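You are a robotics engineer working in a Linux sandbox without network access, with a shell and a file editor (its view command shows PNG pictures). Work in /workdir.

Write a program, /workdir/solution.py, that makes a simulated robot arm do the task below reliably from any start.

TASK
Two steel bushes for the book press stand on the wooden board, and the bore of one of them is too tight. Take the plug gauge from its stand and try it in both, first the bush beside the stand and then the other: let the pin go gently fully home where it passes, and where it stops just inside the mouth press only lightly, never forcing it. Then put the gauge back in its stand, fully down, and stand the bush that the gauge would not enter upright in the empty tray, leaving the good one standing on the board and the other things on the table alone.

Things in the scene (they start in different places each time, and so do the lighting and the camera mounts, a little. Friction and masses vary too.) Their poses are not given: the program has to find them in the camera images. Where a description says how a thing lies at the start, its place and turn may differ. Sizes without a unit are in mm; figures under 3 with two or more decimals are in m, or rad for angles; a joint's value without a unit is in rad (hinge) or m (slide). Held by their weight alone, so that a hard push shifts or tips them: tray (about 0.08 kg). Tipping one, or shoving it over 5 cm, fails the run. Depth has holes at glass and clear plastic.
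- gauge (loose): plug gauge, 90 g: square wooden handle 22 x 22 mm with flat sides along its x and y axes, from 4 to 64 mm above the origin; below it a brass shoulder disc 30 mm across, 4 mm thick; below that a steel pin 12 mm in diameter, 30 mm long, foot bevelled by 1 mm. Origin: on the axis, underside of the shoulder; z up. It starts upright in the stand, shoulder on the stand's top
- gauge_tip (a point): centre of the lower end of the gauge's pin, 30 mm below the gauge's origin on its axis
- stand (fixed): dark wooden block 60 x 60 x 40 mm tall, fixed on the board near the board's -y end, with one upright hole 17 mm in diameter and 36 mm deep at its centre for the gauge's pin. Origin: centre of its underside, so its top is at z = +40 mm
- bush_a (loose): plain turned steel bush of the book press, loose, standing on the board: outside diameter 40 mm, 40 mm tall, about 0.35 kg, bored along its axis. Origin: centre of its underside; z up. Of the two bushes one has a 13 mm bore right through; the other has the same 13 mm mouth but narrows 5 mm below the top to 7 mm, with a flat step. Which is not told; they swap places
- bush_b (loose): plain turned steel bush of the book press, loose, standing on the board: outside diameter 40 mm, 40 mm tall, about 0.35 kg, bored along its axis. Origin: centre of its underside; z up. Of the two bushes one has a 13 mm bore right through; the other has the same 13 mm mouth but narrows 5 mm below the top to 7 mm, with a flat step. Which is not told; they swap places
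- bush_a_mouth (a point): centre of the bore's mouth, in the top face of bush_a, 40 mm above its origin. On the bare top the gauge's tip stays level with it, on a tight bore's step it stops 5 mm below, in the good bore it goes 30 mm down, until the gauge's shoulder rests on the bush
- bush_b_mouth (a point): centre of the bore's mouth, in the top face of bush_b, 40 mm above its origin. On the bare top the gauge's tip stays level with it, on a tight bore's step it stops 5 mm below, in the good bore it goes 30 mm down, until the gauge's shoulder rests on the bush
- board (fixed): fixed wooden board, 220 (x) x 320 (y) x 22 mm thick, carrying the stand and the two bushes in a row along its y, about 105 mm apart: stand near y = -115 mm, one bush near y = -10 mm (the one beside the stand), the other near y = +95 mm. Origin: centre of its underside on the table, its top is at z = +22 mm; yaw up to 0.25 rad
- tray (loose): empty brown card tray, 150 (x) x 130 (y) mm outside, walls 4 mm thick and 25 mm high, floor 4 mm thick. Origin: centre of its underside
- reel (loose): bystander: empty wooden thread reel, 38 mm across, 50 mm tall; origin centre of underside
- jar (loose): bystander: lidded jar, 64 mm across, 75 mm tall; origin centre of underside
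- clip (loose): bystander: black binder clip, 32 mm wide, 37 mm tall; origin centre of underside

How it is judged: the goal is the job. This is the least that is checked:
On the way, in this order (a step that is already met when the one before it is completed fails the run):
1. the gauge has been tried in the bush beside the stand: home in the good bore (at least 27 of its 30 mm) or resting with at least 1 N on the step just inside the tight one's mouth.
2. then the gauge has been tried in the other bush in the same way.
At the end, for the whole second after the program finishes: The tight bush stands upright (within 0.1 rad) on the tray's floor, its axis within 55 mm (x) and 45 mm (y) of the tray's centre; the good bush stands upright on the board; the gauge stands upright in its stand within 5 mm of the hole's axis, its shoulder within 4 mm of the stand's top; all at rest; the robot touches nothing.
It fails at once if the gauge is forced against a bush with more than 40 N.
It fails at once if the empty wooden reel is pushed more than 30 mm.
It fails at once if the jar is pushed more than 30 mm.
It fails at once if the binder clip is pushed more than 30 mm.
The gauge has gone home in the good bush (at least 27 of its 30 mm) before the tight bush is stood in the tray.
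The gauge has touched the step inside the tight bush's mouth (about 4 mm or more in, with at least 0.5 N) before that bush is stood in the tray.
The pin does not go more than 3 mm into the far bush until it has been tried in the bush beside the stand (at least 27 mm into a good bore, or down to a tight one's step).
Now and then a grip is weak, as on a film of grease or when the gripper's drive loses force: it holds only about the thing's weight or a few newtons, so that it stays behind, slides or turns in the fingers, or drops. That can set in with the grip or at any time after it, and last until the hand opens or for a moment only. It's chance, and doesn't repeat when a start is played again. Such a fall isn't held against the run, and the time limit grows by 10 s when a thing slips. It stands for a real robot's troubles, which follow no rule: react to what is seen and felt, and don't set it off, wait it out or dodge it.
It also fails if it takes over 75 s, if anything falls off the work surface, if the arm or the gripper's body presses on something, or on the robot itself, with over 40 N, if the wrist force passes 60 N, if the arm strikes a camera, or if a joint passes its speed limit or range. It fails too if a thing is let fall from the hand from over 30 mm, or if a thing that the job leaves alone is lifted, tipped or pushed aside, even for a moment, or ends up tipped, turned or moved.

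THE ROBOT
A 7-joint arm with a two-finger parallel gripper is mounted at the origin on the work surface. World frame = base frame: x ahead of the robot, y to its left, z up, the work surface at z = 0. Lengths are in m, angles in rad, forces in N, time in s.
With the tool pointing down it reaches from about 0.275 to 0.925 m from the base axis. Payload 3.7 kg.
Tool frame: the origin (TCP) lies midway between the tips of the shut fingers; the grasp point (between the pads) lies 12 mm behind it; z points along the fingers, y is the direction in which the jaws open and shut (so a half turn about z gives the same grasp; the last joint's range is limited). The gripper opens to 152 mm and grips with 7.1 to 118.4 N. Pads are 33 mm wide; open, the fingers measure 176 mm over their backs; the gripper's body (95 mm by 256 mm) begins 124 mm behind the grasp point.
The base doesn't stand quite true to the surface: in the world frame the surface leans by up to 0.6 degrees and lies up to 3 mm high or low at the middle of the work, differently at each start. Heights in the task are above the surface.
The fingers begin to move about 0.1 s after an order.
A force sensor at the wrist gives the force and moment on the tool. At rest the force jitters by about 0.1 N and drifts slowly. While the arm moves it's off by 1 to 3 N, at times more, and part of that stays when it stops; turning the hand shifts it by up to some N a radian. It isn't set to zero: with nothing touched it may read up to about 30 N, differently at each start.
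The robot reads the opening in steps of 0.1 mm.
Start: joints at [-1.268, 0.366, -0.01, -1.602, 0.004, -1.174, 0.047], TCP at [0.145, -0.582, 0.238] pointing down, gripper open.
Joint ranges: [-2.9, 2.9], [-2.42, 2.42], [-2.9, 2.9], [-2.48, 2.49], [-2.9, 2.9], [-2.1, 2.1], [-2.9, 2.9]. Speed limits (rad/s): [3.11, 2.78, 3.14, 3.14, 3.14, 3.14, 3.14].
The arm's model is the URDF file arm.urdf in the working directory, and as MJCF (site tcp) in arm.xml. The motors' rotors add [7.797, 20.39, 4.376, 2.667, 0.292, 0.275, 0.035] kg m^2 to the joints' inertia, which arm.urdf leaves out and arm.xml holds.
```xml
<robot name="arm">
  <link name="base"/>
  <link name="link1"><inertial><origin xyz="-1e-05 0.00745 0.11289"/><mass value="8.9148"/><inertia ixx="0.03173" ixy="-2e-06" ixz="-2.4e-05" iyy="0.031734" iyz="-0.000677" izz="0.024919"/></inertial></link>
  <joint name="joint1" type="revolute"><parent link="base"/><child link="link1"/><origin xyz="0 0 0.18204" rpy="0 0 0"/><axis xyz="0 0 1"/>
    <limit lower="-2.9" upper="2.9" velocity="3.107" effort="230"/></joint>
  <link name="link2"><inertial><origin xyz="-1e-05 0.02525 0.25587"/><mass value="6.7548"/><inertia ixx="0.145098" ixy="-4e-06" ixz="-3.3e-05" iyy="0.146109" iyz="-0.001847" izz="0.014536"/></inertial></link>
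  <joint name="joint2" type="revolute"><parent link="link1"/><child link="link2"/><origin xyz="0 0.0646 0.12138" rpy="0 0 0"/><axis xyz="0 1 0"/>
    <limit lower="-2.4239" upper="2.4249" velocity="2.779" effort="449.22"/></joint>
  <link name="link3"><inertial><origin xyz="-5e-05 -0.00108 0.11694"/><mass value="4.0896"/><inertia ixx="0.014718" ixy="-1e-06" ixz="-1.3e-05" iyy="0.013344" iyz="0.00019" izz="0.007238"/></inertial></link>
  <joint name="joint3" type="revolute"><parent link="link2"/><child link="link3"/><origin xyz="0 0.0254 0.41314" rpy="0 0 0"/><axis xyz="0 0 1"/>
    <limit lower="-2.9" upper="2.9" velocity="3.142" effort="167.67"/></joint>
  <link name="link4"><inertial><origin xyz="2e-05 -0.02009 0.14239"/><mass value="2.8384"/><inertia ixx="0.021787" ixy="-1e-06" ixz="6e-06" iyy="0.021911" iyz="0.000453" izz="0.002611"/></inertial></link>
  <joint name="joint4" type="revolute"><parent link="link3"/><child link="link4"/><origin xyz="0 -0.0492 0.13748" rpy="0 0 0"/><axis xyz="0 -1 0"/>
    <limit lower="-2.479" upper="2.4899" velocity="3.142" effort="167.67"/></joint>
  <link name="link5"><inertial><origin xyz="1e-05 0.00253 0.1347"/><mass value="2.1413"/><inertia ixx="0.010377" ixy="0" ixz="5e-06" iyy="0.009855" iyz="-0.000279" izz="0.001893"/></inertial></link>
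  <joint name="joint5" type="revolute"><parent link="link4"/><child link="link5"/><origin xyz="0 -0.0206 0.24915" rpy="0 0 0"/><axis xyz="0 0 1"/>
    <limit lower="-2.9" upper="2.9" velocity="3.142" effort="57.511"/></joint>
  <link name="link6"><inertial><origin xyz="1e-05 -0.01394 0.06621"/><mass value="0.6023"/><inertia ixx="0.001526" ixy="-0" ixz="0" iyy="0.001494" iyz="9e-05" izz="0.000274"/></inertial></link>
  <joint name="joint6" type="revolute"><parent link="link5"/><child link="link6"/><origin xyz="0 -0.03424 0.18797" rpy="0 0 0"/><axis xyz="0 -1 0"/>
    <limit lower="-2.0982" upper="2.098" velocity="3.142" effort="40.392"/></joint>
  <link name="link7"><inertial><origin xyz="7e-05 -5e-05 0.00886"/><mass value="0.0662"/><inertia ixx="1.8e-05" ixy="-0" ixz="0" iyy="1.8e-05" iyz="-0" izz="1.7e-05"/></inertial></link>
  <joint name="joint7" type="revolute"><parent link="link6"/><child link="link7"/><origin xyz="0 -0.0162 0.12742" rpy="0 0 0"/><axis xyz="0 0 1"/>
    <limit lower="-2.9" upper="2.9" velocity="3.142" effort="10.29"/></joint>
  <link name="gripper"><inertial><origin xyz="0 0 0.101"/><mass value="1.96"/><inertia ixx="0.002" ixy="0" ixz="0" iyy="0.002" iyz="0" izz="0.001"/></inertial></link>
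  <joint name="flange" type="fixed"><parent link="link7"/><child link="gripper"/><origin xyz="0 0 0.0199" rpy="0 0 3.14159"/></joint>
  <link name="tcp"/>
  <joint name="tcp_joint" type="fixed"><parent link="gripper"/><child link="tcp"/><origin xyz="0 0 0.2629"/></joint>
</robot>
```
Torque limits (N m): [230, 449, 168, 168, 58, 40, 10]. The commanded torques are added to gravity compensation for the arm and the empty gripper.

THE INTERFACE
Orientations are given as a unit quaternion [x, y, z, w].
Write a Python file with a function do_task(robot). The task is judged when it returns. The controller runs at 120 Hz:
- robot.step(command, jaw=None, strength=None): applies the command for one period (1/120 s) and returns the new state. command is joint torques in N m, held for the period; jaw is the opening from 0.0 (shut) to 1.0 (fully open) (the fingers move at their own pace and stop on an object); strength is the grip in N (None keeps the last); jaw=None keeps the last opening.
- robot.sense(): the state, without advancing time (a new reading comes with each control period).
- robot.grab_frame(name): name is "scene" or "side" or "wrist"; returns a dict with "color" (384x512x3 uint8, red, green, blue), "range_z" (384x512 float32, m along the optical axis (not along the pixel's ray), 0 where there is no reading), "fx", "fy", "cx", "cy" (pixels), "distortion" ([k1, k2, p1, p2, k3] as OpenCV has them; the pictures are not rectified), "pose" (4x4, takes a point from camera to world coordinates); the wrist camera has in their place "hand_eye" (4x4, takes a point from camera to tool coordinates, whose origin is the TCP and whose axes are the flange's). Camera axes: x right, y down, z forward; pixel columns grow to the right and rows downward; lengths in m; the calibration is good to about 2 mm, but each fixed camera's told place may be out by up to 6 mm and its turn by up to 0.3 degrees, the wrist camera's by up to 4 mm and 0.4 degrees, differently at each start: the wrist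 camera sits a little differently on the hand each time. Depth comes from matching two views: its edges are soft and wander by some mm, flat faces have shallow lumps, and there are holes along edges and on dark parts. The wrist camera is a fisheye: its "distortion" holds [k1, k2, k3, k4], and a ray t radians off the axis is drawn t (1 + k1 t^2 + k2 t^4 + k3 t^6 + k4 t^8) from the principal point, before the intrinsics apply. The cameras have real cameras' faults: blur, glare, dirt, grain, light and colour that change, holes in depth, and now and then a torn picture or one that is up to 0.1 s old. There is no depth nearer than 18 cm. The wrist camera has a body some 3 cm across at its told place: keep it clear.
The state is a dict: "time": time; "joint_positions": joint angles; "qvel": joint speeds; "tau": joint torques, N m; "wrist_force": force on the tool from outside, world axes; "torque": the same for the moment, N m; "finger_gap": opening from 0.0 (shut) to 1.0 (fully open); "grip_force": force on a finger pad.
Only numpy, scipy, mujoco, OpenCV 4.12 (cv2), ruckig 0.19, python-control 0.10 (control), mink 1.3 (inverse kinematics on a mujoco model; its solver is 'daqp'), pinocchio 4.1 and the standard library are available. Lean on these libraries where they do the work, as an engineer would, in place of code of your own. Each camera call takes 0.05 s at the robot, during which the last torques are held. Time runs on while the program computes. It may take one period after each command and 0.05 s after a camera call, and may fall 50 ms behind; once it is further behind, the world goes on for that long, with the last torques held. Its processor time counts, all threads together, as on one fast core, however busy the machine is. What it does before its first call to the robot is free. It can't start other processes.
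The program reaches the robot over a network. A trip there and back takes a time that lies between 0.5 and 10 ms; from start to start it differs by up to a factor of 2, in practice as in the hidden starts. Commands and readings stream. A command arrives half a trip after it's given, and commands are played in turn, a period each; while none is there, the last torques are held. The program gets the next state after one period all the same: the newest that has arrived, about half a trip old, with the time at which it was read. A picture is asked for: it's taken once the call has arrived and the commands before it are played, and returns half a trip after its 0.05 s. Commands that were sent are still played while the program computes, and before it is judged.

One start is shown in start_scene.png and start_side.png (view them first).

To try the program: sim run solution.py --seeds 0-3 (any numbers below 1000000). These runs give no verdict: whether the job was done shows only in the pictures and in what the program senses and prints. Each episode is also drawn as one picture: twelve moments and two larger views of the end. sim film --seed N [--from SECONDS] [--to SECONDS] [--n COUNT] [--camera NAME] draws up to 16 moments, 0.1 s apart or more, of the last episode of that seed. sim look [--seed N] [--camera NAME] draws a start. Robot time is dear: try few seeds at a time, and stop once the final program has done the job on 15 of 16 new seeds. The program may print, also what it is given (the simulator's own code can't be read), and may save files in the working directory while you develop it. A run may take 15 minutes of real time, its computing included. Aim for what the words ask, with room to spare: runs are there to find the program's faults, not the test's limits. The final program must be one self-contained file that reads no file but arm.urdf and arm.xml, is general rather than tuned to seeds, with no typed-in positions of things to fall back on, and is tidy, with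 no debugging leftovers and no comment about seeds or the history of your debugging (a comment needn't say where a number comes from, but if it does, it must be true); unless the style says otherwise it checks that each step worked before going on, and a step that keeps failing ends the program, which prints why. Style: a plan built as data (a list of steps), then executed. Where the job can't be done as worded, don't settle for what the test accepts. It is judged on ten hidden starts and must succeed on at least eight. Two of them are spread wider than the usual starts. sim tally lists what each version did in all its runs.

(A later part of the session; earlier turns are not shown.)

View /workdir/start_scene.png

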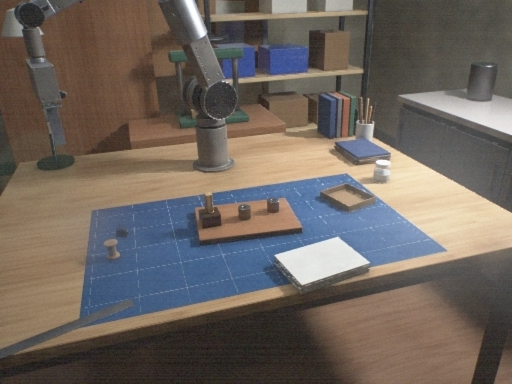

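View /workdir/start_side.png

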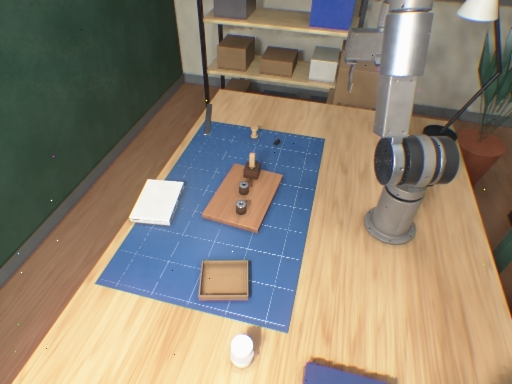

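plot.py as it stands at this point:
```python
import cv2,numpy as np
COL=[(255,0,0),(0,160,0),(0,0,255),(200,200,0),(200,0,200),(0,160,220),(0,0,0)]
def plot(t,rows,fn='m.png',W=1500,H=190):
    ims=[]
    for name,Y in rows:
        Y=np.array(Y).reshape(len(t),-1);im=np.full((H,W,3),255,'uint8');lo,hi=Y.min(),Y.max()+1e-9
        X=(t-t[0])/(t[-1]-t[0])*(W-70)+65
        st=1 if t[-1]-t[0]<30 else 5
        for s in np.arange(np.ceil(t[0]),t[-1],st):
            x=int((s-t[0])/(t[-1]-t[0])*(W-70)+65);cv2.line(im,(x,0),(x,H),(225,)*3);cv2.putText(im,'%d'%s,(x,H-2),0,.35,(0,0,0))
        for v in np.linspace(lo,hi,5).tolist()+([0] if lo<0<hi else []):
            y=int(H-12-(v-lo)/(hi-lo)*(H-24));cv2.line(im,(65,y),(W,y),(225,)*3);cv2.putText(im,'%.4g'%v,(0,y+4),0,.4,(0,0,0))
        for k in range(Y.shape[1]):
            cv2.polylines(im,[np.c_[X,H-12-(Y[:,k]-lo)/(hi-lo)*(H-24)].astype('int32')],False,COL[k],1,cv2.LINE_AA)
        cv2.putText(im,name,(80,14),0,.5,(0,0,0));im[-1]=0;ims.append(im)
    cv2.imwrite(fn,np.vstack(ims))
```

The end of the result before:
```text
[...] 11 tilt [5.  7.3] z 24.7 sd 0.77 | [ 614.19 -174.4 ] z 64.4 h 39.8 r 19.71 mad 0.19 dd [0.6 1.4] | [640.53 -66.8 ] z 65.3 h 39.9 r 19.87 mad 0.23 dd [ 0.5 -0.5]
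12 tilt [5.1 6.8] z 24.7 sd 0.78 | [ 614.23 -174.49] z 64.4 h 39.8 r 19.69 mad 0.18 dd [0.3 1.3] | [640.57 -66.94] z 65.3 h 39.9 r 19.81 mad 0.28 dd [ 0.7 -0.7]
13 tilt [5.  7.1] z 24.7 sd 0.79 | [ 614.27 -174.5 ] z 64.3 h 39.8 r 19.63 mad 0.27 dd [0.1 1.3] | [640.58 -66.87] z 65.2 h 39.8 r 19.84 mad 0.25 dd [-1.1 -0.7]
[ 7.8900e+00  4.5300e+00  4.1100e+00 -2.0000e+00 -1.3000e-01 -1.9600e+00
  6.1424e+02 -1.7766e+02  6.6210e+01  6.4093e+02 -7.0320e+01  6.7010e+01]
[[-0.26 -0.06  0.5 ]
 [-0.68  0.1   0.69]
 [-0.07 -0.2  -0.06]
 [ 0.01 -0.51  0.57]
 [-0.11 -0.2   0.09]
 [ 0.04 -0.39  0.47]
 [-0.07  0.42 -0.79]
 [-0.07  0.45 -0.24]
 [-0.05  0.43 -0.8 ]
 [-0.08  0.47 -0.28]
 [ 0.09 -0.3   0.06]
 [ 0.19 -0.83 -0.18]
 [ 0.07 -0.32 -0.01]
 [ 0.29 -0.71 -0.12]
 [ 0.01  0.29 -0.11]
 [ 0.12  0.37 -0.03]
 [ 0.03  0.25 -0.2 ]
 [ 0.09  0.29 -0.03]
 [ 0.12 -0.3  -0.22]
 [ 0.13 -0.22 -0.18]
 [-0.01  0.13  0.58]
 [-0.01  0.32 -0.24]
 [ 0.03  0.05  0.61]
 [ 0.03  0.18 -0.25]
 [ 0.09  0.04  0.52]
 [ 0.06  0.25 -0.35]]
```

```bash
cd /workdir; cat > p_head.py <<'E'
"""Try two bushes with a plug gauge, put the gauge back and stand the tight bush in the tray."""
from dataclasses import dataclass

import cv2
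import mink
import mujoco
import numpy as np
import ruckig
from scipy import ndimage, optimize
from scipy.spatial.transform import Rotation

cv2.setNumThreads(1)

DT = 1 / 120
JAW_SPAN = 0.152
X, Y, UP = np.eye(3)

# Sizes of the things (m).
BOARD_SIZE, BOARD_TOP = np.array([0.220, 0.320]), 0.022
BOARD_ROW = {"stand": -0.115, "near": -0.010, "far": 0.095}  # along the board's y
TRAY_SIZE, TRAY_FLOOR = np.array([0.150, 0.130]), 0.004
STAND_HALF = 0.030
BUSH_RADIUS, BUSH_HEIGHT, STEP_DEPTH = 0.020, 0.040, 0.005  # the stand is as tall as a bush
HANDLE_HALF, HANDLE_TOP = 0.011, 0.064
SHOULDER_RADIUS, SHOULDER_TOP = 0.015, 0.004
PIN_RADIUS, PIN_LENGTH = 0.006, 0.030


class Failure(Exception):
    """The job can't go on."""


def unit(v):
    return v / np.linalg.norm(v)


def heading(yaw):
    return np.array([np.cos(yaw), np.sin(yaw), 0.0])


def nearest_angle(angle, period, wanted):
    """The angle closest to `wanted` that differs from `angle` by whole periods."""
    return angle + period * np.round((wanted - angle) / period)


def tool_down(yaw, up=UP):
    """Orientation of the tool when it points against `up`, with its x axis towards `yaw`."""
    y = unit(np.cross(heading(yaw), up))
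    return np.column_stack([np.cross(up, y), y, -up])


E
cat > p_vis.py <<'E'


# ---------------------------------------------------------------- pictures

class Lens:
    """A camera's intrinsics."""

    def __init__(self, frame):
        self.matrix = np.array([[frame["fx"], 0, frame["cx"]], [0, frame["fy"], frame["cy"]], [0, 0, 1]])
        self.distortion = np.asarray(frame["distortion"], float)
        self.model = cv2.fisheye if "hand_eye" in frame else cv2
        rows, columns = frame["range_z"].shape
        pixels = np.dstack(np.meshgrid(np.arange(columns), np.arange(rows))).astype(float)
        flat = self.model.undistortPoints(pixels.reshape(-1, 1, 2), self.matrix, self.distortion)
        self.rays = np.dstack([flat.reshape(rows, columns, 2), np.ones((rows, columns))]).astype(np.float32)

    def project(self, points):
        flat = np.ascontiguousarray(points, float).reshape(-1, 1, 3)
        pixels = self.model.projectPoints(flat, np.zeros(3), np.zeros(3), self.matrix, self.distortion)[0]
        return pixels.reshape(points.shape[:-1] + (2,)).astype(np.float32)


class View:
    """A picture and its depth, placed in the world by the map `linear @ point + origin`."""

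    def __init__(self, frames, lens, linear, origin):
        self.lens, self.linear, self.origin = lens, linear, origin
        self.color = np.mean([f["color"] for f in frames], 0, dtype=np.float32)
        ranges = np.array([f["range_z"] for f in frames])
        readings = (ranges > 0).sum(0)
        depth = ranges.sum(0) / np.maximum(readings, 1).astype(np.float32)
        self.points = (lens.rays * depth[..., None])[readings > 0] @ linear.T.astype(np.float32) + origin

    def to_camera(self, points):
        return (points - self.origin) @ np.linalg.inv(self.linear).T

    def near(self, centre, radius):
        """The points within `radius` of the upright line through `centre`."""
        points = self.points[np.abs(self.points[:, 0] - centre[0]) < radius]
        return points[np.linalg.norm(points[:, :2] - centre[:2], axis=1) < radius]

    def contrast(self, points, normals, reach):
        """Offsets along the normals, and the strength of the picture's edge at each of them."""
        offsets = np.arange(-reach, reach + 1e-6, 0.0002)
        pixels = self.lens.project(self.to_camera(points[:, None] + offsets[:, None] * normals[:, None]))
        colors = cv2.remap(self.color, pixels, None, cv2.INTER_CUBIC, borderMode=cv2.BORDER_REPLICATE)
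        return offsets, np.linalg.norm(ndimage.gaussian_filter1d(colors, 2, axis=1, order=1), axis=2)


@dataclass
class Plane:
    point: np.ndarray
    normal: np.ndarray

    @classmethod
    def fit(cls, points):
        """The roughly level plane that most of the points lie on."""
        points = points[::max(1, len(points) // 4000)]
        middle = np.median(points, 0)
        terms = np.column_stack([points[:, :2] - middle[:2], np.ones(len(points))])
        fit = np.array([0, 0, middle[2]])
        for tolerance in (0.015, 0.008, 0.005, 0.003, 0.002):
            keep = np.abs(terms @ fit - points[:, 2]) < tolerance
            fit = np.linalg.lstsq(terms[keep], points[keep, 2], rcond=None)[0]
        return cls(np.array([middle[0], middle[1], fit[2]]), unit(np.array([-fit[0], -fit[1], 1])))

    def height(self, points):
        return (points - self.point) @ self.normal

    def at(self, place, height=0.0):
        """The point at `height` over the plane that has the x and y of `place`."""
        point = np.array([place[0], place[1], 0.0])
        return point + UP * (height - self.height(point)) / self.normal[2]


class Grid:
    """A square of the table seen from above."""

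    def __init__(self, centre, half, cell):
        self.corner, self.cell, self.size = np.asarray(centre[:2]) - half, cell, round(2 * half / cell)

    def mean(self, points, values):
        """Mean value in each cell; cells without a point take their neighbours' mean, or 0."""
        index = np.floor((points[:, :2] - self.corner) / self.cell).astype(int)
        inside = ((index >= 0) & (index < self.size)).all(1)
        flat = index[inside] @ [self.size, 1]
        total, count = (np.bincount(flat, w, self.size ** 2).reshape(self.size, -1).astype(np.float32)
                        for w in (values[inside].astype(float), None))
        around = cv2.blur(total, (3, 3)) / np.maximum(cv2.blur(count, (3, 3)), 0.01)
        return np.where(count > 0, total / np.maximum(count, 1), around)

    def match(self, image, shape, half, yaws=(0.0,)):
        """Best place, yaw and score (at most 1) of `shape`, which maps x, y to +1 (on), -1 (off) or 0."""
        steps = np.arange(-round(half / self.cell), round(half / self.cell) + 1) * self.cell
        x, y = np.meshgrid(steps, steps, indexing="ij")
        best = (None, None, -np.inf)
        for yaw in yaws:
            c, s = np.cos(yaw), np.sin(yaw)
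            mask = shape(c * x + s * y, c * y - s * x)
            kernel = (mask > 0) / (mask > 0).sum() - (mask < 0) / (mask < 0).sum()
            score = cv2.filter2D(image, -1, kernel.astype(np.float32), borderType=cv2.BORDER_CONSTANT)
            cell = np.unravel_index(score.argmax(), score.shape)
            if score[cell] > best[2]:
                best = (self.corner + (np.array(cell) + 0.5) * self.cell, yaw, float(score[cell]))
        return best


def box_distance(x, y, half):
    return np.maximum(np.abs(x) - half[0], np.abs(y) - half[1])


def solid(distance, rim):
    """Shape for Grid.match: on inside an outline and off in a rim around it."""
    return (distance < 0) * 2.0 - (distance < rim)


def find_board_and_tray(views):
    """Rough poses from the fixed cameras: (board's centre, board's yaw, tray's centre, tray's yaw)."""
    grid = Grid([0.55, 0.0], 0.65, 0.005)
    points, heights = [], []
    for view in views:
        seen = view.near(np.array([0.55, 0.0]), 0.75)
        seen = seen[np.abs(seen[:, 2]) < 0.15]
        table = Plane.fit(seen[(np.abs(seen[:, 2]) < 0.015) & (np.abs(seen[:, 1]) < 0.5)])
        points.append(seen)
        heights.append(table.height(seen))
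    points, heights = np.vstack(points), np.concatenate(heights)

    level = grid.mean(points, np.abs(heights - BOARD_TOP) < 0.008)
    board, board_yaw, score = grid.match(level, lambda x, y: solid(box_distance(x, y, BOARD_SIZE / 2), 0.02),
                                         0.23, np.arange(-0.6, 0.61, 0.05))
    print('board',score)
    if score < 0.45:
        raise Failure("the board was not found")

    def walls(x, y):
        distance = box_distance(x, y, TRAY_SIZE / 2 - 0.002)
        return (np.abs(distance) < 0.005) * 1.0 - ((np.abs(distance) > 0.012) & (distance < 0.025))

    raised = grid.mean(points, np.clip((heights - 0.005) / 0.012, 0, 1))
    tray, tray_yaw, score = grid.match(raised, walls, 0.14, np.arange(-np.pi / 2, np.pi / 2, 0.1))
    print('tray',score)
    if score < 0.3:
        raise Failure("the tray was not found")
    return board, board_yaw, tray, tray_yaw


def find_flat(view, level, guess, reach, outline, yaws=(0.0,)):
    """Place and yaw of a flat top that lies in the plane `level`; `outline` gives the distance to its edge."""
    grid = Grid(guess, reach + 0.04, 0.001)
    points = view.near(guess, reach + 0.04)
    on_top = np.abs(level.height(points)) < 0.005
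    image = grid.mean(points, on_top)
    place, yaw, score = grid.match(image, lambda x, y: solid(outline(x, y), 0.005), 0.05, yaws)
    top = points[on_top & (np.linalg.norm(points[:, :2] - place, axis=1) < 0.024)]
    if score < 0.35 or len(top) < 30:
        return None
    return level.at(place, np.median(level.height(top))), yaw


def find_bush(view, level, guess, reach):
    """Centre of the mouth of an upright bush whose top lies in the plane `level`, or None."""
    found = find_flat(view, level, guess, reach, lambda x, y: np.hypot(x, y) - BUSH_RADIUS)
    if found is None:
        return None
    centre = found[0]
    spokes = np.array([heading(a) for a in np.linspace(0, 2 * np.pi, 90, endpoint=False)])
    terms = np.column_stack([spokes[:, :2], np.ones(len(spokes))])
    for window in (0.0035, 0.002, 0.0014):
        offsets, strength = view.contrast(centre + BUSH_RADIUS * spokes, spokes, window)
        edge = offsets[strength.argmax(1)] * 1000
        fit = optimize.least_squares(lambda p: np.append(terms @ p - edge, 2 * p[2]), np.zeros(3),
                                     loss="cauchy", f_scale=0.3)
        centre = centre + np.append(fit.x[:2], 0) / 1000
    return centre if np.median(np.abs(fit.fun)) < 0.6 else None


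def find_square(view, level, guess, reach, half):
    """Centre and yaw of a square top that lies in the plane `level`, or None."""
    return find_flat(view, level, guess, reach, lambda x, y: box_distance(x, y, (half, half)),
                     np.arange(0, np.pi / 2, 0.04))


class Eye:
    """The wrist camera; what it sees from different sides tells how it really sits on the hand."""

    def __init__(self, frame):
        self.lens, self.told = Lens(frame), np.asarray(frame["hand_eye"])
        self.correction = np.zeros(7)  # turn (mrad), shift (mm), scale across the picture (per mille)

    def placement(self, tool, correction):
        rot, pos = tool
        turn = Rotation.from_rotvec(correction[:3] / 1000).as_matrix()
        scale = 1 + np.array([1, 1, 0]) * correction[6] / 1000
        return rot @ self.told[:3, :3] @ turn * scale, pos + rot @ (self.told[:3, 3] + correction[3:6] / 1000)

    def view(self, frames, tool):
        view = View(frames, self.lens, *self.placement(tool, self.correction))
        view.tool = tool
        return view

    def calibrate(self, sightings):
        """Make the sightings, each (tool pose, level's normal, {name: point}) in camera axes, agree."""
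        def misfit(correction):
            normals, places = [], {}
            for tool, normal, marks in sightings:
                linear, origin = self.placement(tool, correction)
                normals.append(unit(np.linalg.solve(linear.T, normal)))
                for name, point in marks.items():
                    places.setdefault(name, []).append(linear @ point + origin)
            errors = [correction / [5, 5, 5, 3, 3, 3, 6], (normals - np.mean(normals, 0)).ravel() / 0.0007]
            errors += [((p - np.mean(p, 0)) / [0.0002, 0.0002, 0.0005]).ravel() for p in places.values()]
            return np.concatenate(errors)

        fit = optimize.least_squares(misfit, self.correction, loss="soft_l1")
        self.correction = fit.x
        print('calib',fit.x.round(1),np.abs(fit.fun[7:]).max().round(1))
E
cat > p_probe.py <<'E'
import pickle
def do_task(robot):
    a=Arm(robot);L=[];F=[];t0=a.tick
    def tk():
        t0();s=a.state;L.append(np.r_[s['time'],a.goal,a.pos,s['wrist_force'],s['torque'],s['finger_gap'],s['grip_force']])
    a.tick=tk
    try: go(a,F)
    finally: pickle.dump((F,np.array(L)),open('d/p2_%d.pkl'%(F[0][0][0]['pose'][0,3]*1e6%1000),'wb'))
def go(a,F):
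    fr=[a.picture(n) for n in('scene','side')];F.append((fr,None))
    b,by,t,ty=find_board_and_tray([View([f],Lens(f),f['pose'][:3,:3],f['pose'][:3,3]) for f in fr])
    print(b,by,t,ty,a.robot.sense()['time'])
    eye=Eye(a.picture('wrist'))
    def look():
        a.wait(.2);fr=[a.picture('wrist') for _ in range(2)];F.append((fr,(a.rot,a.pos)));return eye.view(fr,(a.rot,a.pos))
    row=heading(by+np.pi/2);b=np.r_[b,0];S=[]
    G={k:b+row*v for k,v in BOARD_ROW.items()}
    for yaw,along in((by-np.pi/2,.01),(by+np.pi/2,.04),(by+np.pi/2,-.075)):
        R=tool_down(yaw);a.move((b+row*along-R@eye.told[:3,3])*[1,1,0]+[0,0,.15],R);v=look()
        pl=Plane.fit(v.near(b,.10));top=Plane(pl.at(b,.04),pl.normal)
        M={k:find_bush(v,top,G[k],.035) for k in('near','far')};print(M,pl)
        S.append((v.tool,v.linear.T@pl.normal,{k:v.to_camera(p) for k,p in M.items() if p is not None}))
    eye.calibrate(S);v=eye.view(*F[-1])
    pl=Plane.fit(v.near(b,.10));top=Plane(pl.at(b,.04),pl.normal);up=pl.normal
    P={k:np.mean([(lambda l,o:l@m[k]+o)(*eye.placement(t,eye.correction)) for t,n,m in S if k in m],0) for k in('near','far')}
    st=find_square(v,top,G['stand'],.03,.03);g,gy=find_square(v,Plane(pl.at(b,.104),up),G['stand'],.03,.011);print(P,st,g,gy,pl)
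    R=tool_down(nearest_angle(gy,np.pi/2,1.4),up);g=top.at(g-.064*up)
    a.jaw=.05/JAW_SPAN;a.move(g+up*.08,R);a.move(g+up*.02,speed=.1);look();a.strength=30;a.jaw=0;a.wait(.7);look()
    a.move(g+up*.06,speed=.1);look()
    for k in('near','far'):
        a.move(P[k]+up*.06-R[:,0]*.04);look();a.move(P[k]+up*.053);look();f0=a.force.copy()
        while (a.force-f0)[2]<4 and (a.goal-P[k])@up>.017: a.goal=a.goal-up*.008*DT;a.tick()
        a.wait(.3);print(k,(a.pos-P[k])@up-.05,a.force-f0);look();a.move(P[k]+up*.06,speed=.05)
    a.move(g+up*.06);look()
E
cat p_head.py p_arm.py p_vis.py p_probe.py > probe2.py; sim run probe2.py --seeds 7; sim run probe2.py --seeds 5;ls d
```

```text
seed 7: ran (26.3 s, 0.42 s of it while the program computed)
  peaks (forces smoothed over 0.04 s; joint_speed as a share of its limit): {'wrist_N': 14.72, 'joint_speed': 0.64}
  printed:
    board 0.7563408613204956
    tray 0.5452536940574646
    [0.5775 0.0175] -0.14999999999999958 [0.5175 0.3775] -0.2707963267948954 0.3667
    {'near': array([0.56110057, 0.0074016 , 0.06298129]), 'far': array([0.61958471, 0.10993732, 0.06428709])} Plane(point=array([0.57360156, 0.0215723 , 0.02327062]), normal=array([-0.00408817, -0.01273878,  0.9999105 ]))
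    {'near': array([0.55876919, 0.00445838, 0.06320095]), 'far': array([0.61733896, 0.1069016 , 0.06390717])} Plane(point=array([0.57916535, 0.02102897, 0.02351225]), normal=array([-0.00541424, -0.00325789,  0.99998004]))
    {'near': array([0.55825758, 0.00479797, 0.06271756]), 'far': None} Plane(point=array([0.57562415, 0.00720395, 0.02297996]), normal=array([-0.00482917, -0.00330675,  0.99998287]))
    calib [ 4.2 -2.   4.   0.4  1.4  0.  -2.3] 0.4
    {'near': array([0.55980369, 0.0061138 , 0.06303952]), 'far': array([0.6186599 , 0.10811253, 0.06404697])} (array([ 0.54981461, -0.09470867,  0.06243192]), np.float64(0.04)) [ 0.54981461 -0.09470867  0.12599953] 0.0 Plane(point=array([0.57546621, 0.00746795, 0.02327997]), normal=array([-0.0047045 , -0.00761377,  0.99995995]))
    near -0.032994937272956736 [-0.14367242  0.41939623  0.11056605]
    far -0.01669697352377058 [-0.96049514  0.17218871 14.7049788 ]
seed 7 drawn, picture: /workdir/pics/film_3_7.png
1 run
seed 5: ran (24.12 s, 0.45 s of it while the program computed)
  peaks (forces smoothed over 0.04 s; joint_speed as a share of its limit): {'wrist_N': 18.29, 'joint_speed': 0.65}
  printed:
    board 0.7403009533882141
    tray 0.5618507266044617
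    [ 0.5225 -0.1175] -0.09999999999999953 [0.5275 0.3025] 0.12920367320510495 0.3417
    {'near': array([ 0.51694679, -0.12518493,  0.05809797]), 'far': array([ 0.5255924 , -0.02654627,  0.05893872])} Plane(point=array([ 0.51737801, -0.11362769,  0.018411  ]), normal=array([ 4.12752478e-04, -8.64317711e-03,  9.99962562e-01]))
    {'near': array([ 0.52011319, -0.12067809,  0.05813667]), 'far': array([ 0.52856399, -0.02192854,  0.05892585])} Plane(point=array([ 0.52278709, -0.11394302,  0.01832757]), normal=array([ 4.12974315e-04, -8.07430840e-03,  9.99967317e-01]))
    {'near': array([ 0.52049642, -0.12087872,  0.05811892]), 'far': None} Plane(point=array([ 0.52109166, -0.12776389,  0.01825385]), normal=array([ 5.14381409e-04, -8.67803352e-03,  9.99962213e-01]))
    calib [ 0.3  0.6 -3.3 -2.6 -1.4 -0.   1.3] 0.4
    {'near': array([ 0.51864279, -0.12300385,  0.05810881]), 'far': array([ 0.52685412, -0.0241467 ,  0.0589199 ])} (array([ 0.48651916, -0.23242548,  0.05726951]), np.float64(1.2)) [ 0.48751916 -0.23242548  0.12088362] 1.0 Plane(point=array([ 0.52111999, -0.12839625,  0.01824731]), normal=array([ 5.38312807e-04, -9.15344127e-03,  9.99957961e-01]))
    near -0.005055887156954458 [-1.39649327  0.56112002 14.43028956]
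    far -0.029900996955895067 [-1.77353817 -1.37788205 19.44090286]
seed 5 drawn, picture: /workdir/pics/film_4_5.png
1 run
f0.pkl
p1.pkl
p2_333.pkl
p2_36.pkl
```

```bash
cd /workdir; cat > t5.py <<'E'
from plot import *;import pickle,sys
rows=[];ims=[]
for n in('333','36'):
    F,L=pickle.load(open(f'd/p2_{n}.pkl','rb'));L=L[L[:,0]>7]
    plot(L[:,0],[('z',L[:,6]),('err',np.clip(1e3*(L[:-1,1:4]-L[1:,4:7]),-1,1).tolist()+[[0,0,0]]),('F',L[:,7:10]-L[0,7:10]),('grip',np.c_[L[:,14],L[:,13]*152])],H=160)
    rows.append(cv2.imread('m.png'))
    I=[cv2.resize(f[0][0]['color'][110:270,150:310,::-1],None,fx=2,fy=2,interpolation=cv2.INTER_CUBIC) for f in F[4:14]]
    ims+=[np.hstack(I[:5]),np.hstack(I[5:])]
cv2.imwrite('m.png',np.vstack(rows));cv2.imwrite('m2.png',np.vstack(ims))
E
python t5.py
```

View /workdir/m.png

View /workdir/m2.png

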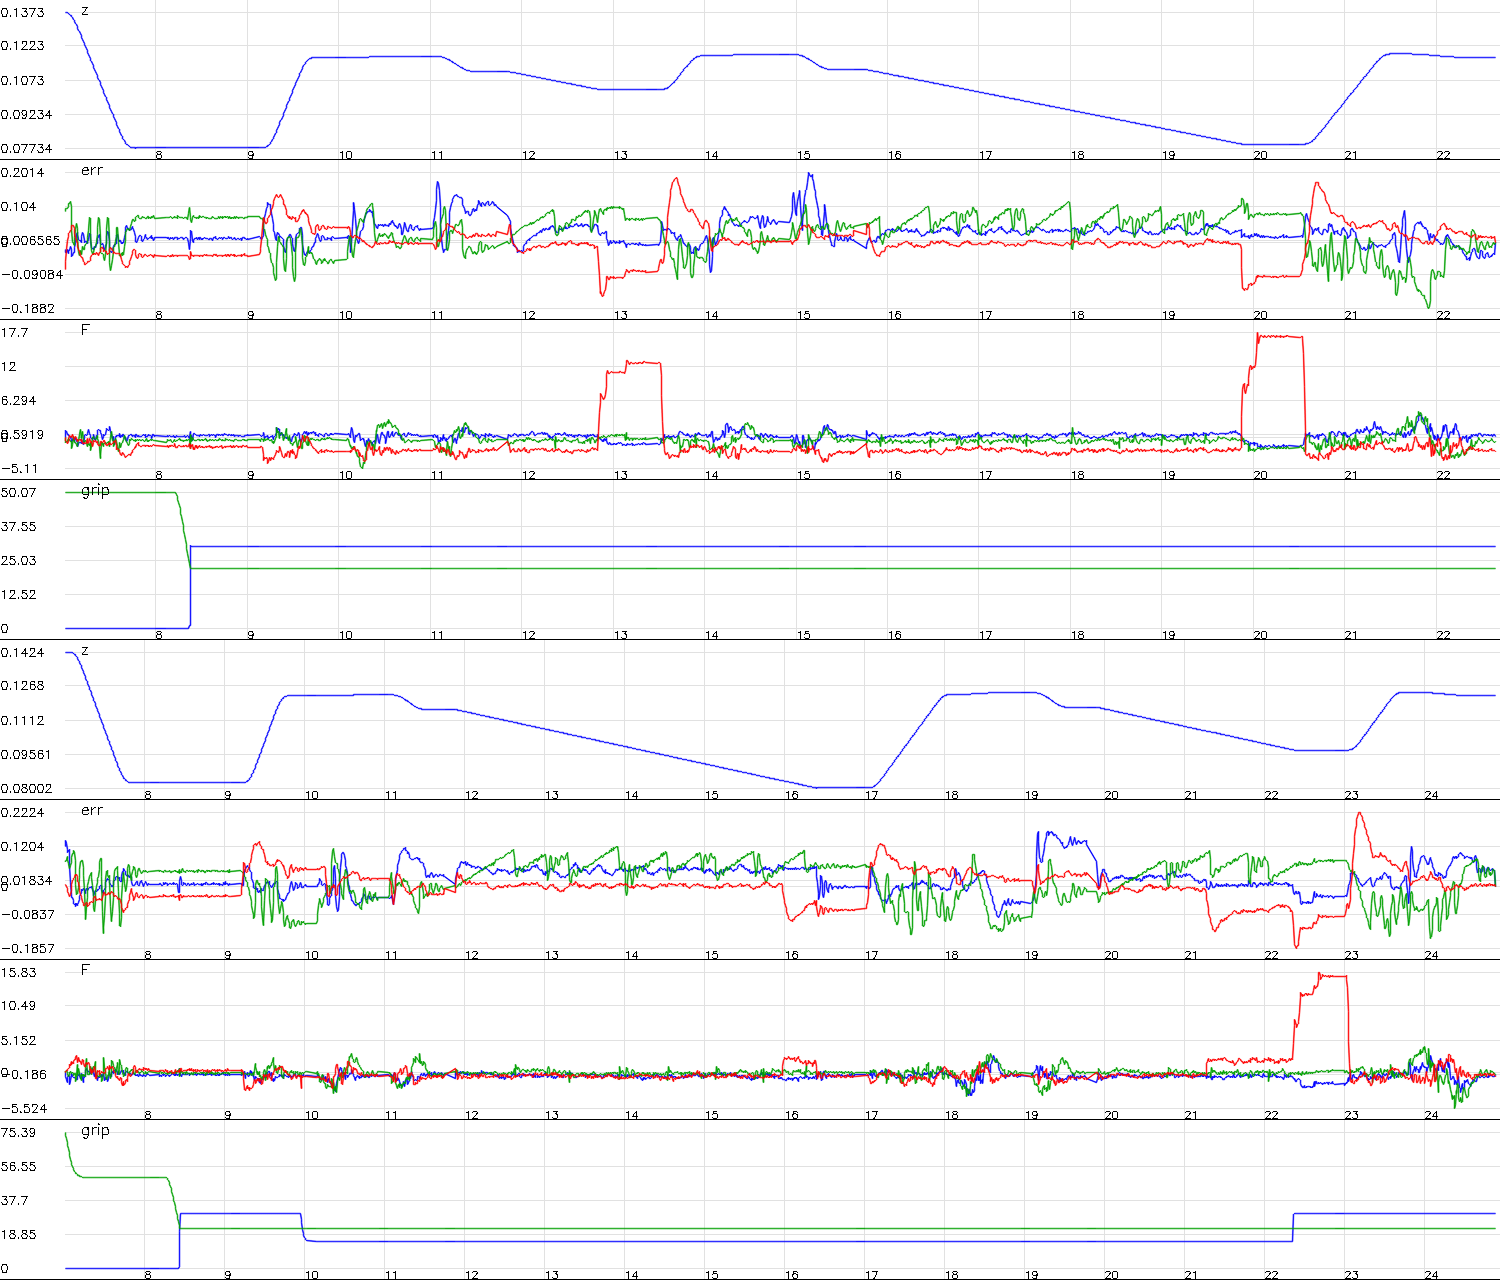

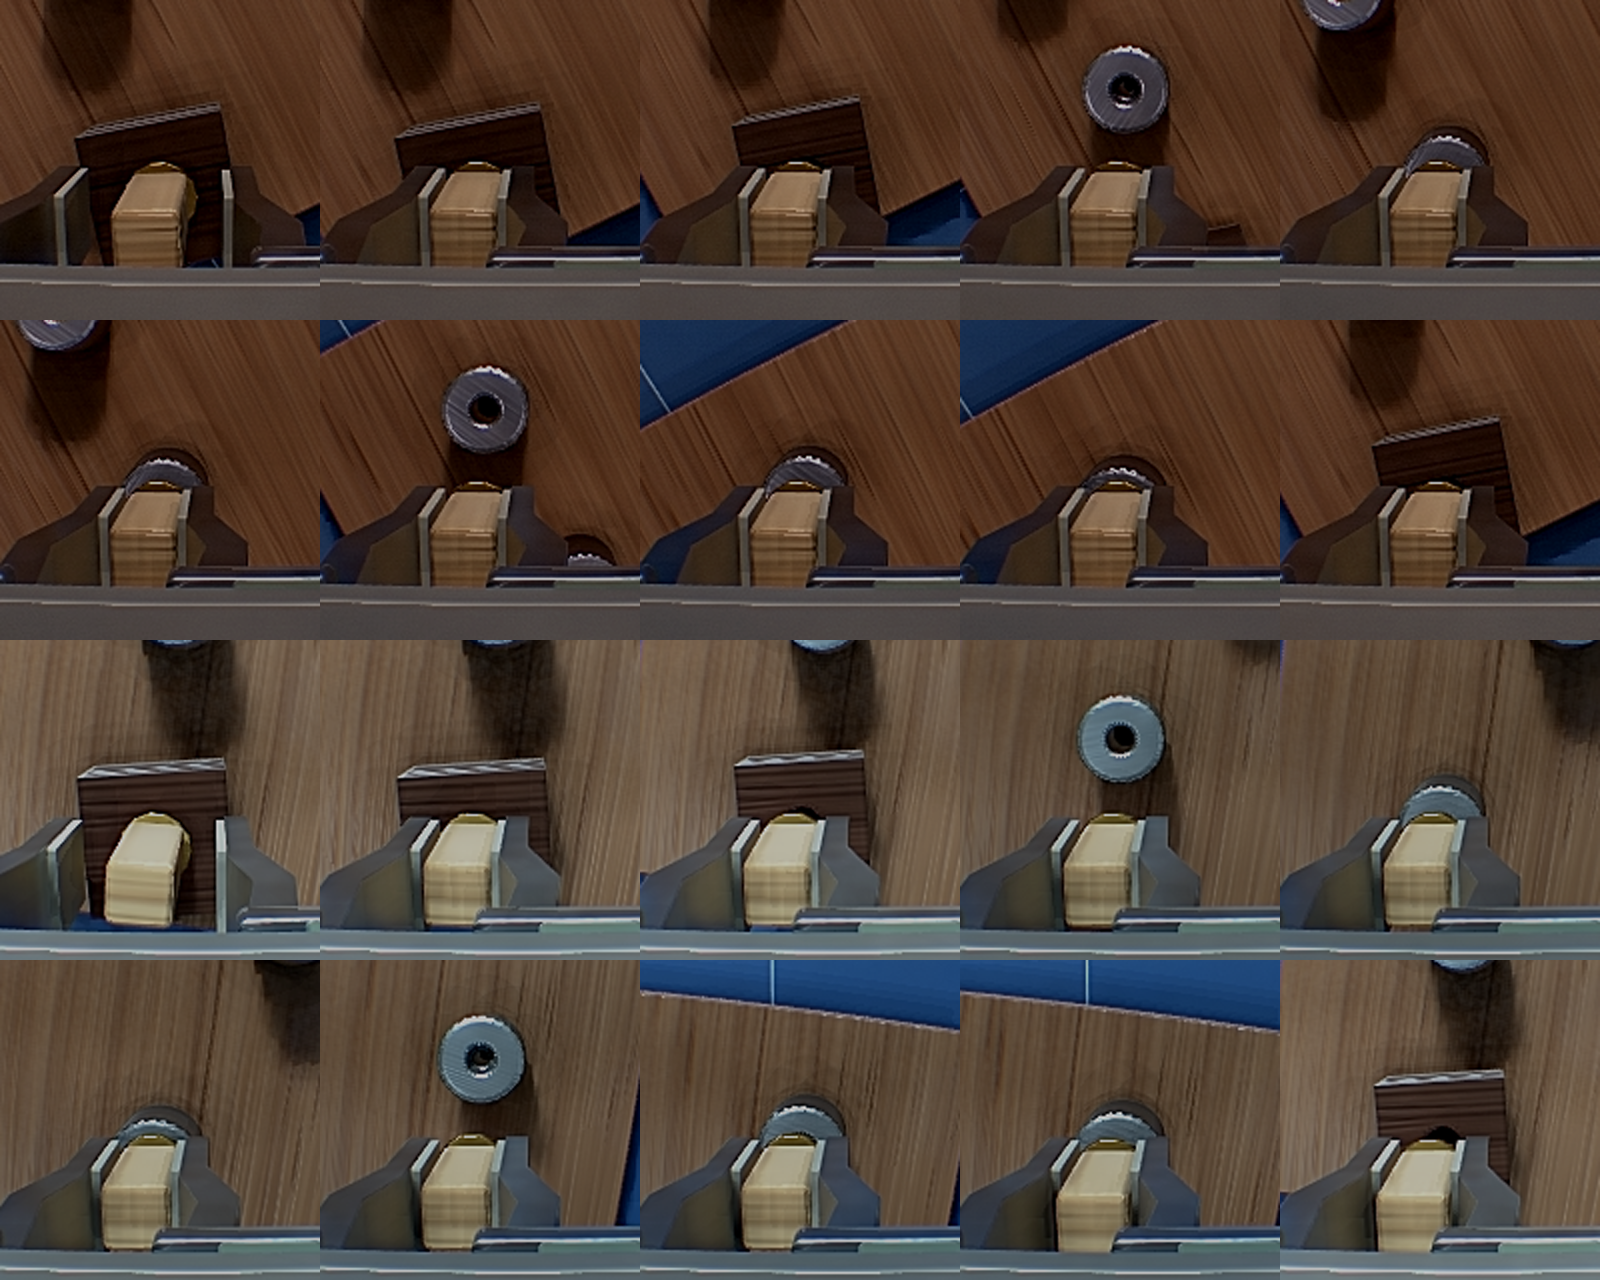

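```bash
cd /workdir; cat > t6.py <<'E'
import pickle
exec(open('p_head.py').read()+open('p_vis.py').read())
rows=[]
for n,c in(('333',[0.3,0.6,-3.3,-2.6,-1.4,0,1.3]),('36',[4.2,-2,4,.4,1.4,0,-2.3])):
    F,L=pickle.load(open(f'd/p2_{n}.pkl','rb'));eye=Eye(F[1][0][0]);eye.correction=np.array(c);r=[];r2=[]
    for fr,tool in [F[i] for i in(4,5,7,10,13)]:
        v=eye.view(fr,(np.eye(3),np.zeros(3)));P=v.points[abs(v.points[:,1])<.006]*1e3
        im=np.full((400,320,3),255,'uint8');cv2.rectangle(im,(160-44,240-44*4),(160+44,240+16*4),(0,200,0));cv2.rectangle(im,(100,304),(220,320),(0,200,0))
        for p in P: cv2.circle(im,(int(160+4*p[0]),int(240+4*p[2])),1,(0,0,0))
        r.append(im)
        D=fr[0]['range_z'][170:270,180:287];c=cv2.applyColorMap(np.clip((D-.18)*1800,0,255).astype('uint8'),cv2.COLORMAP_JET);c[D==0]=0
        r2.append(cv2.resize(c,(320,300),interpolation=0))
    rows+=[np.hstack(r),np.hstack(r2)]
cv2.imwrite('m.png',np.vstack(rows))
E
python t6.py
```

View /workdir/m.png

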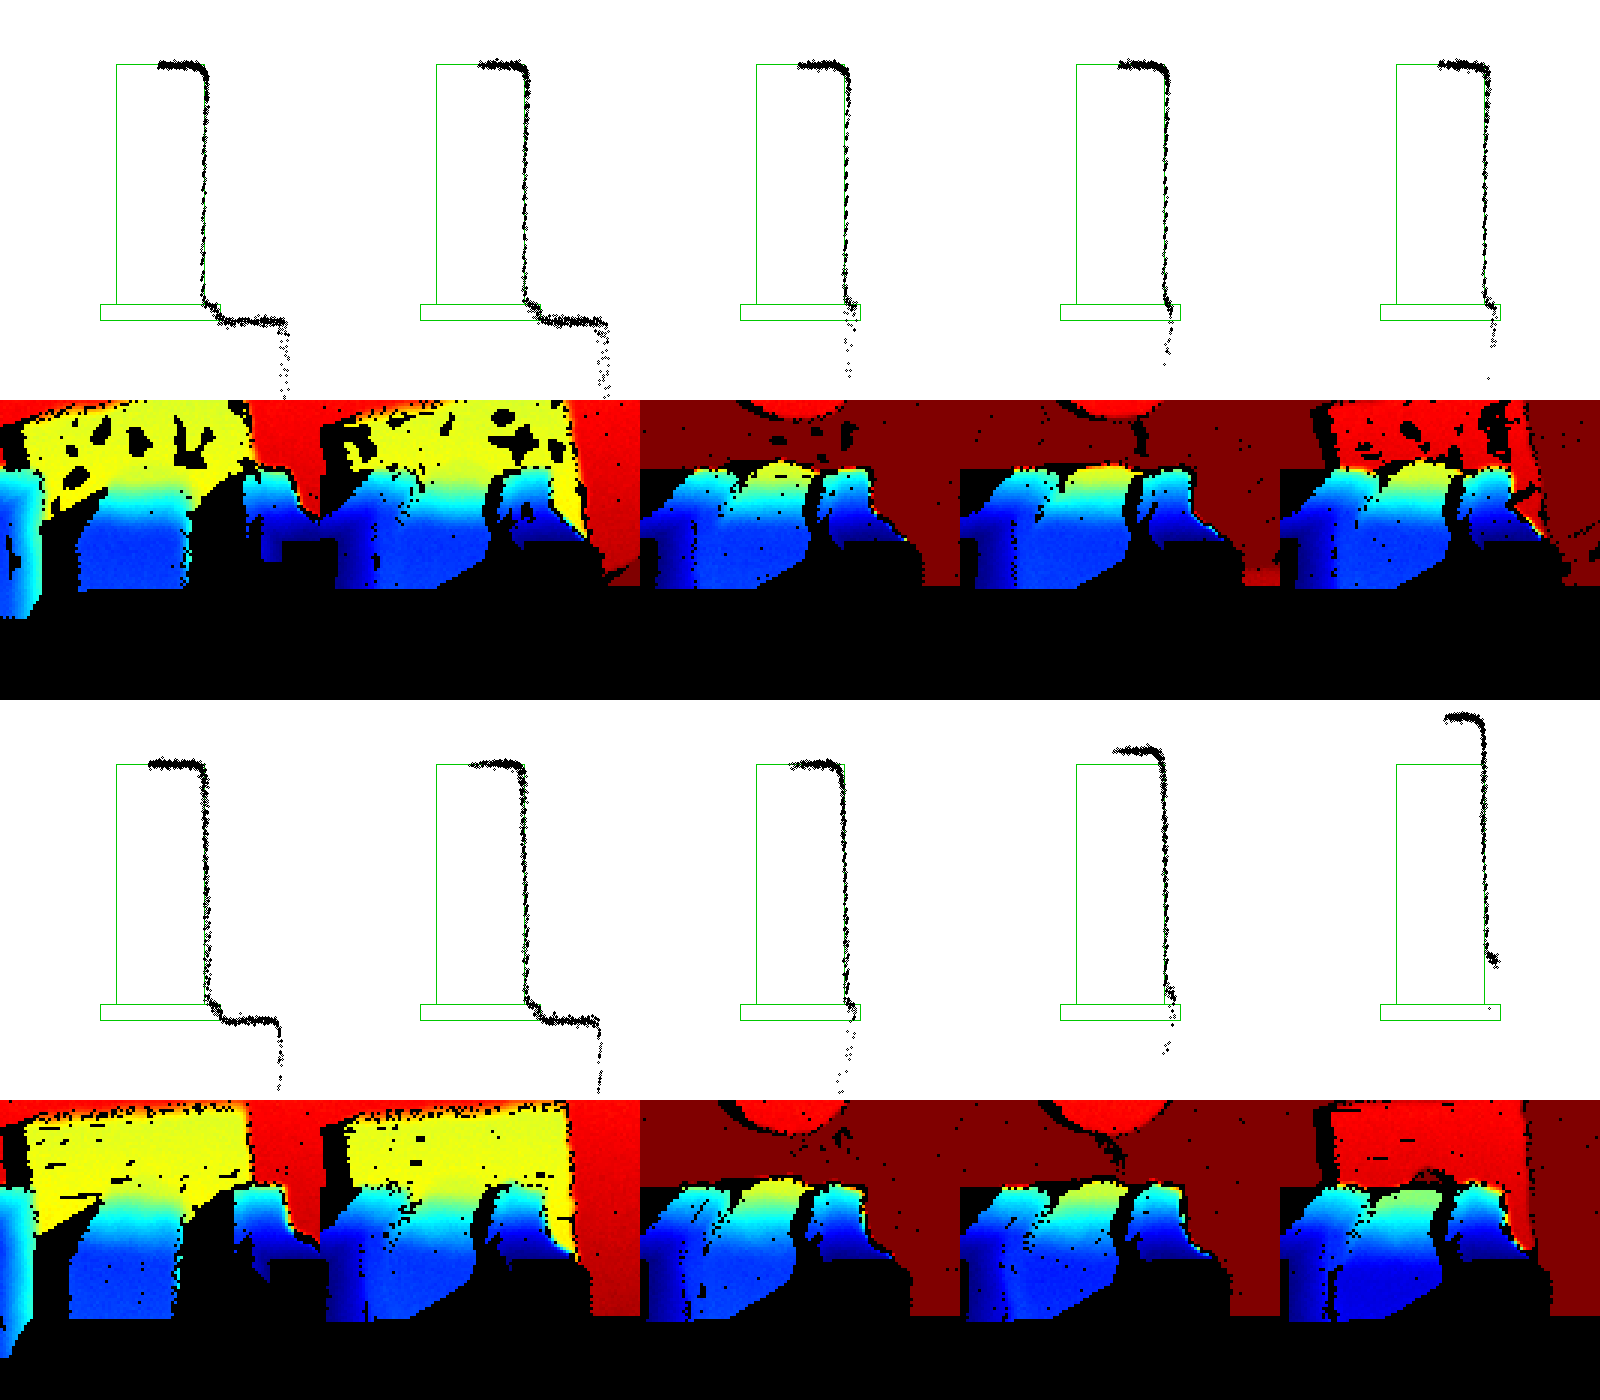

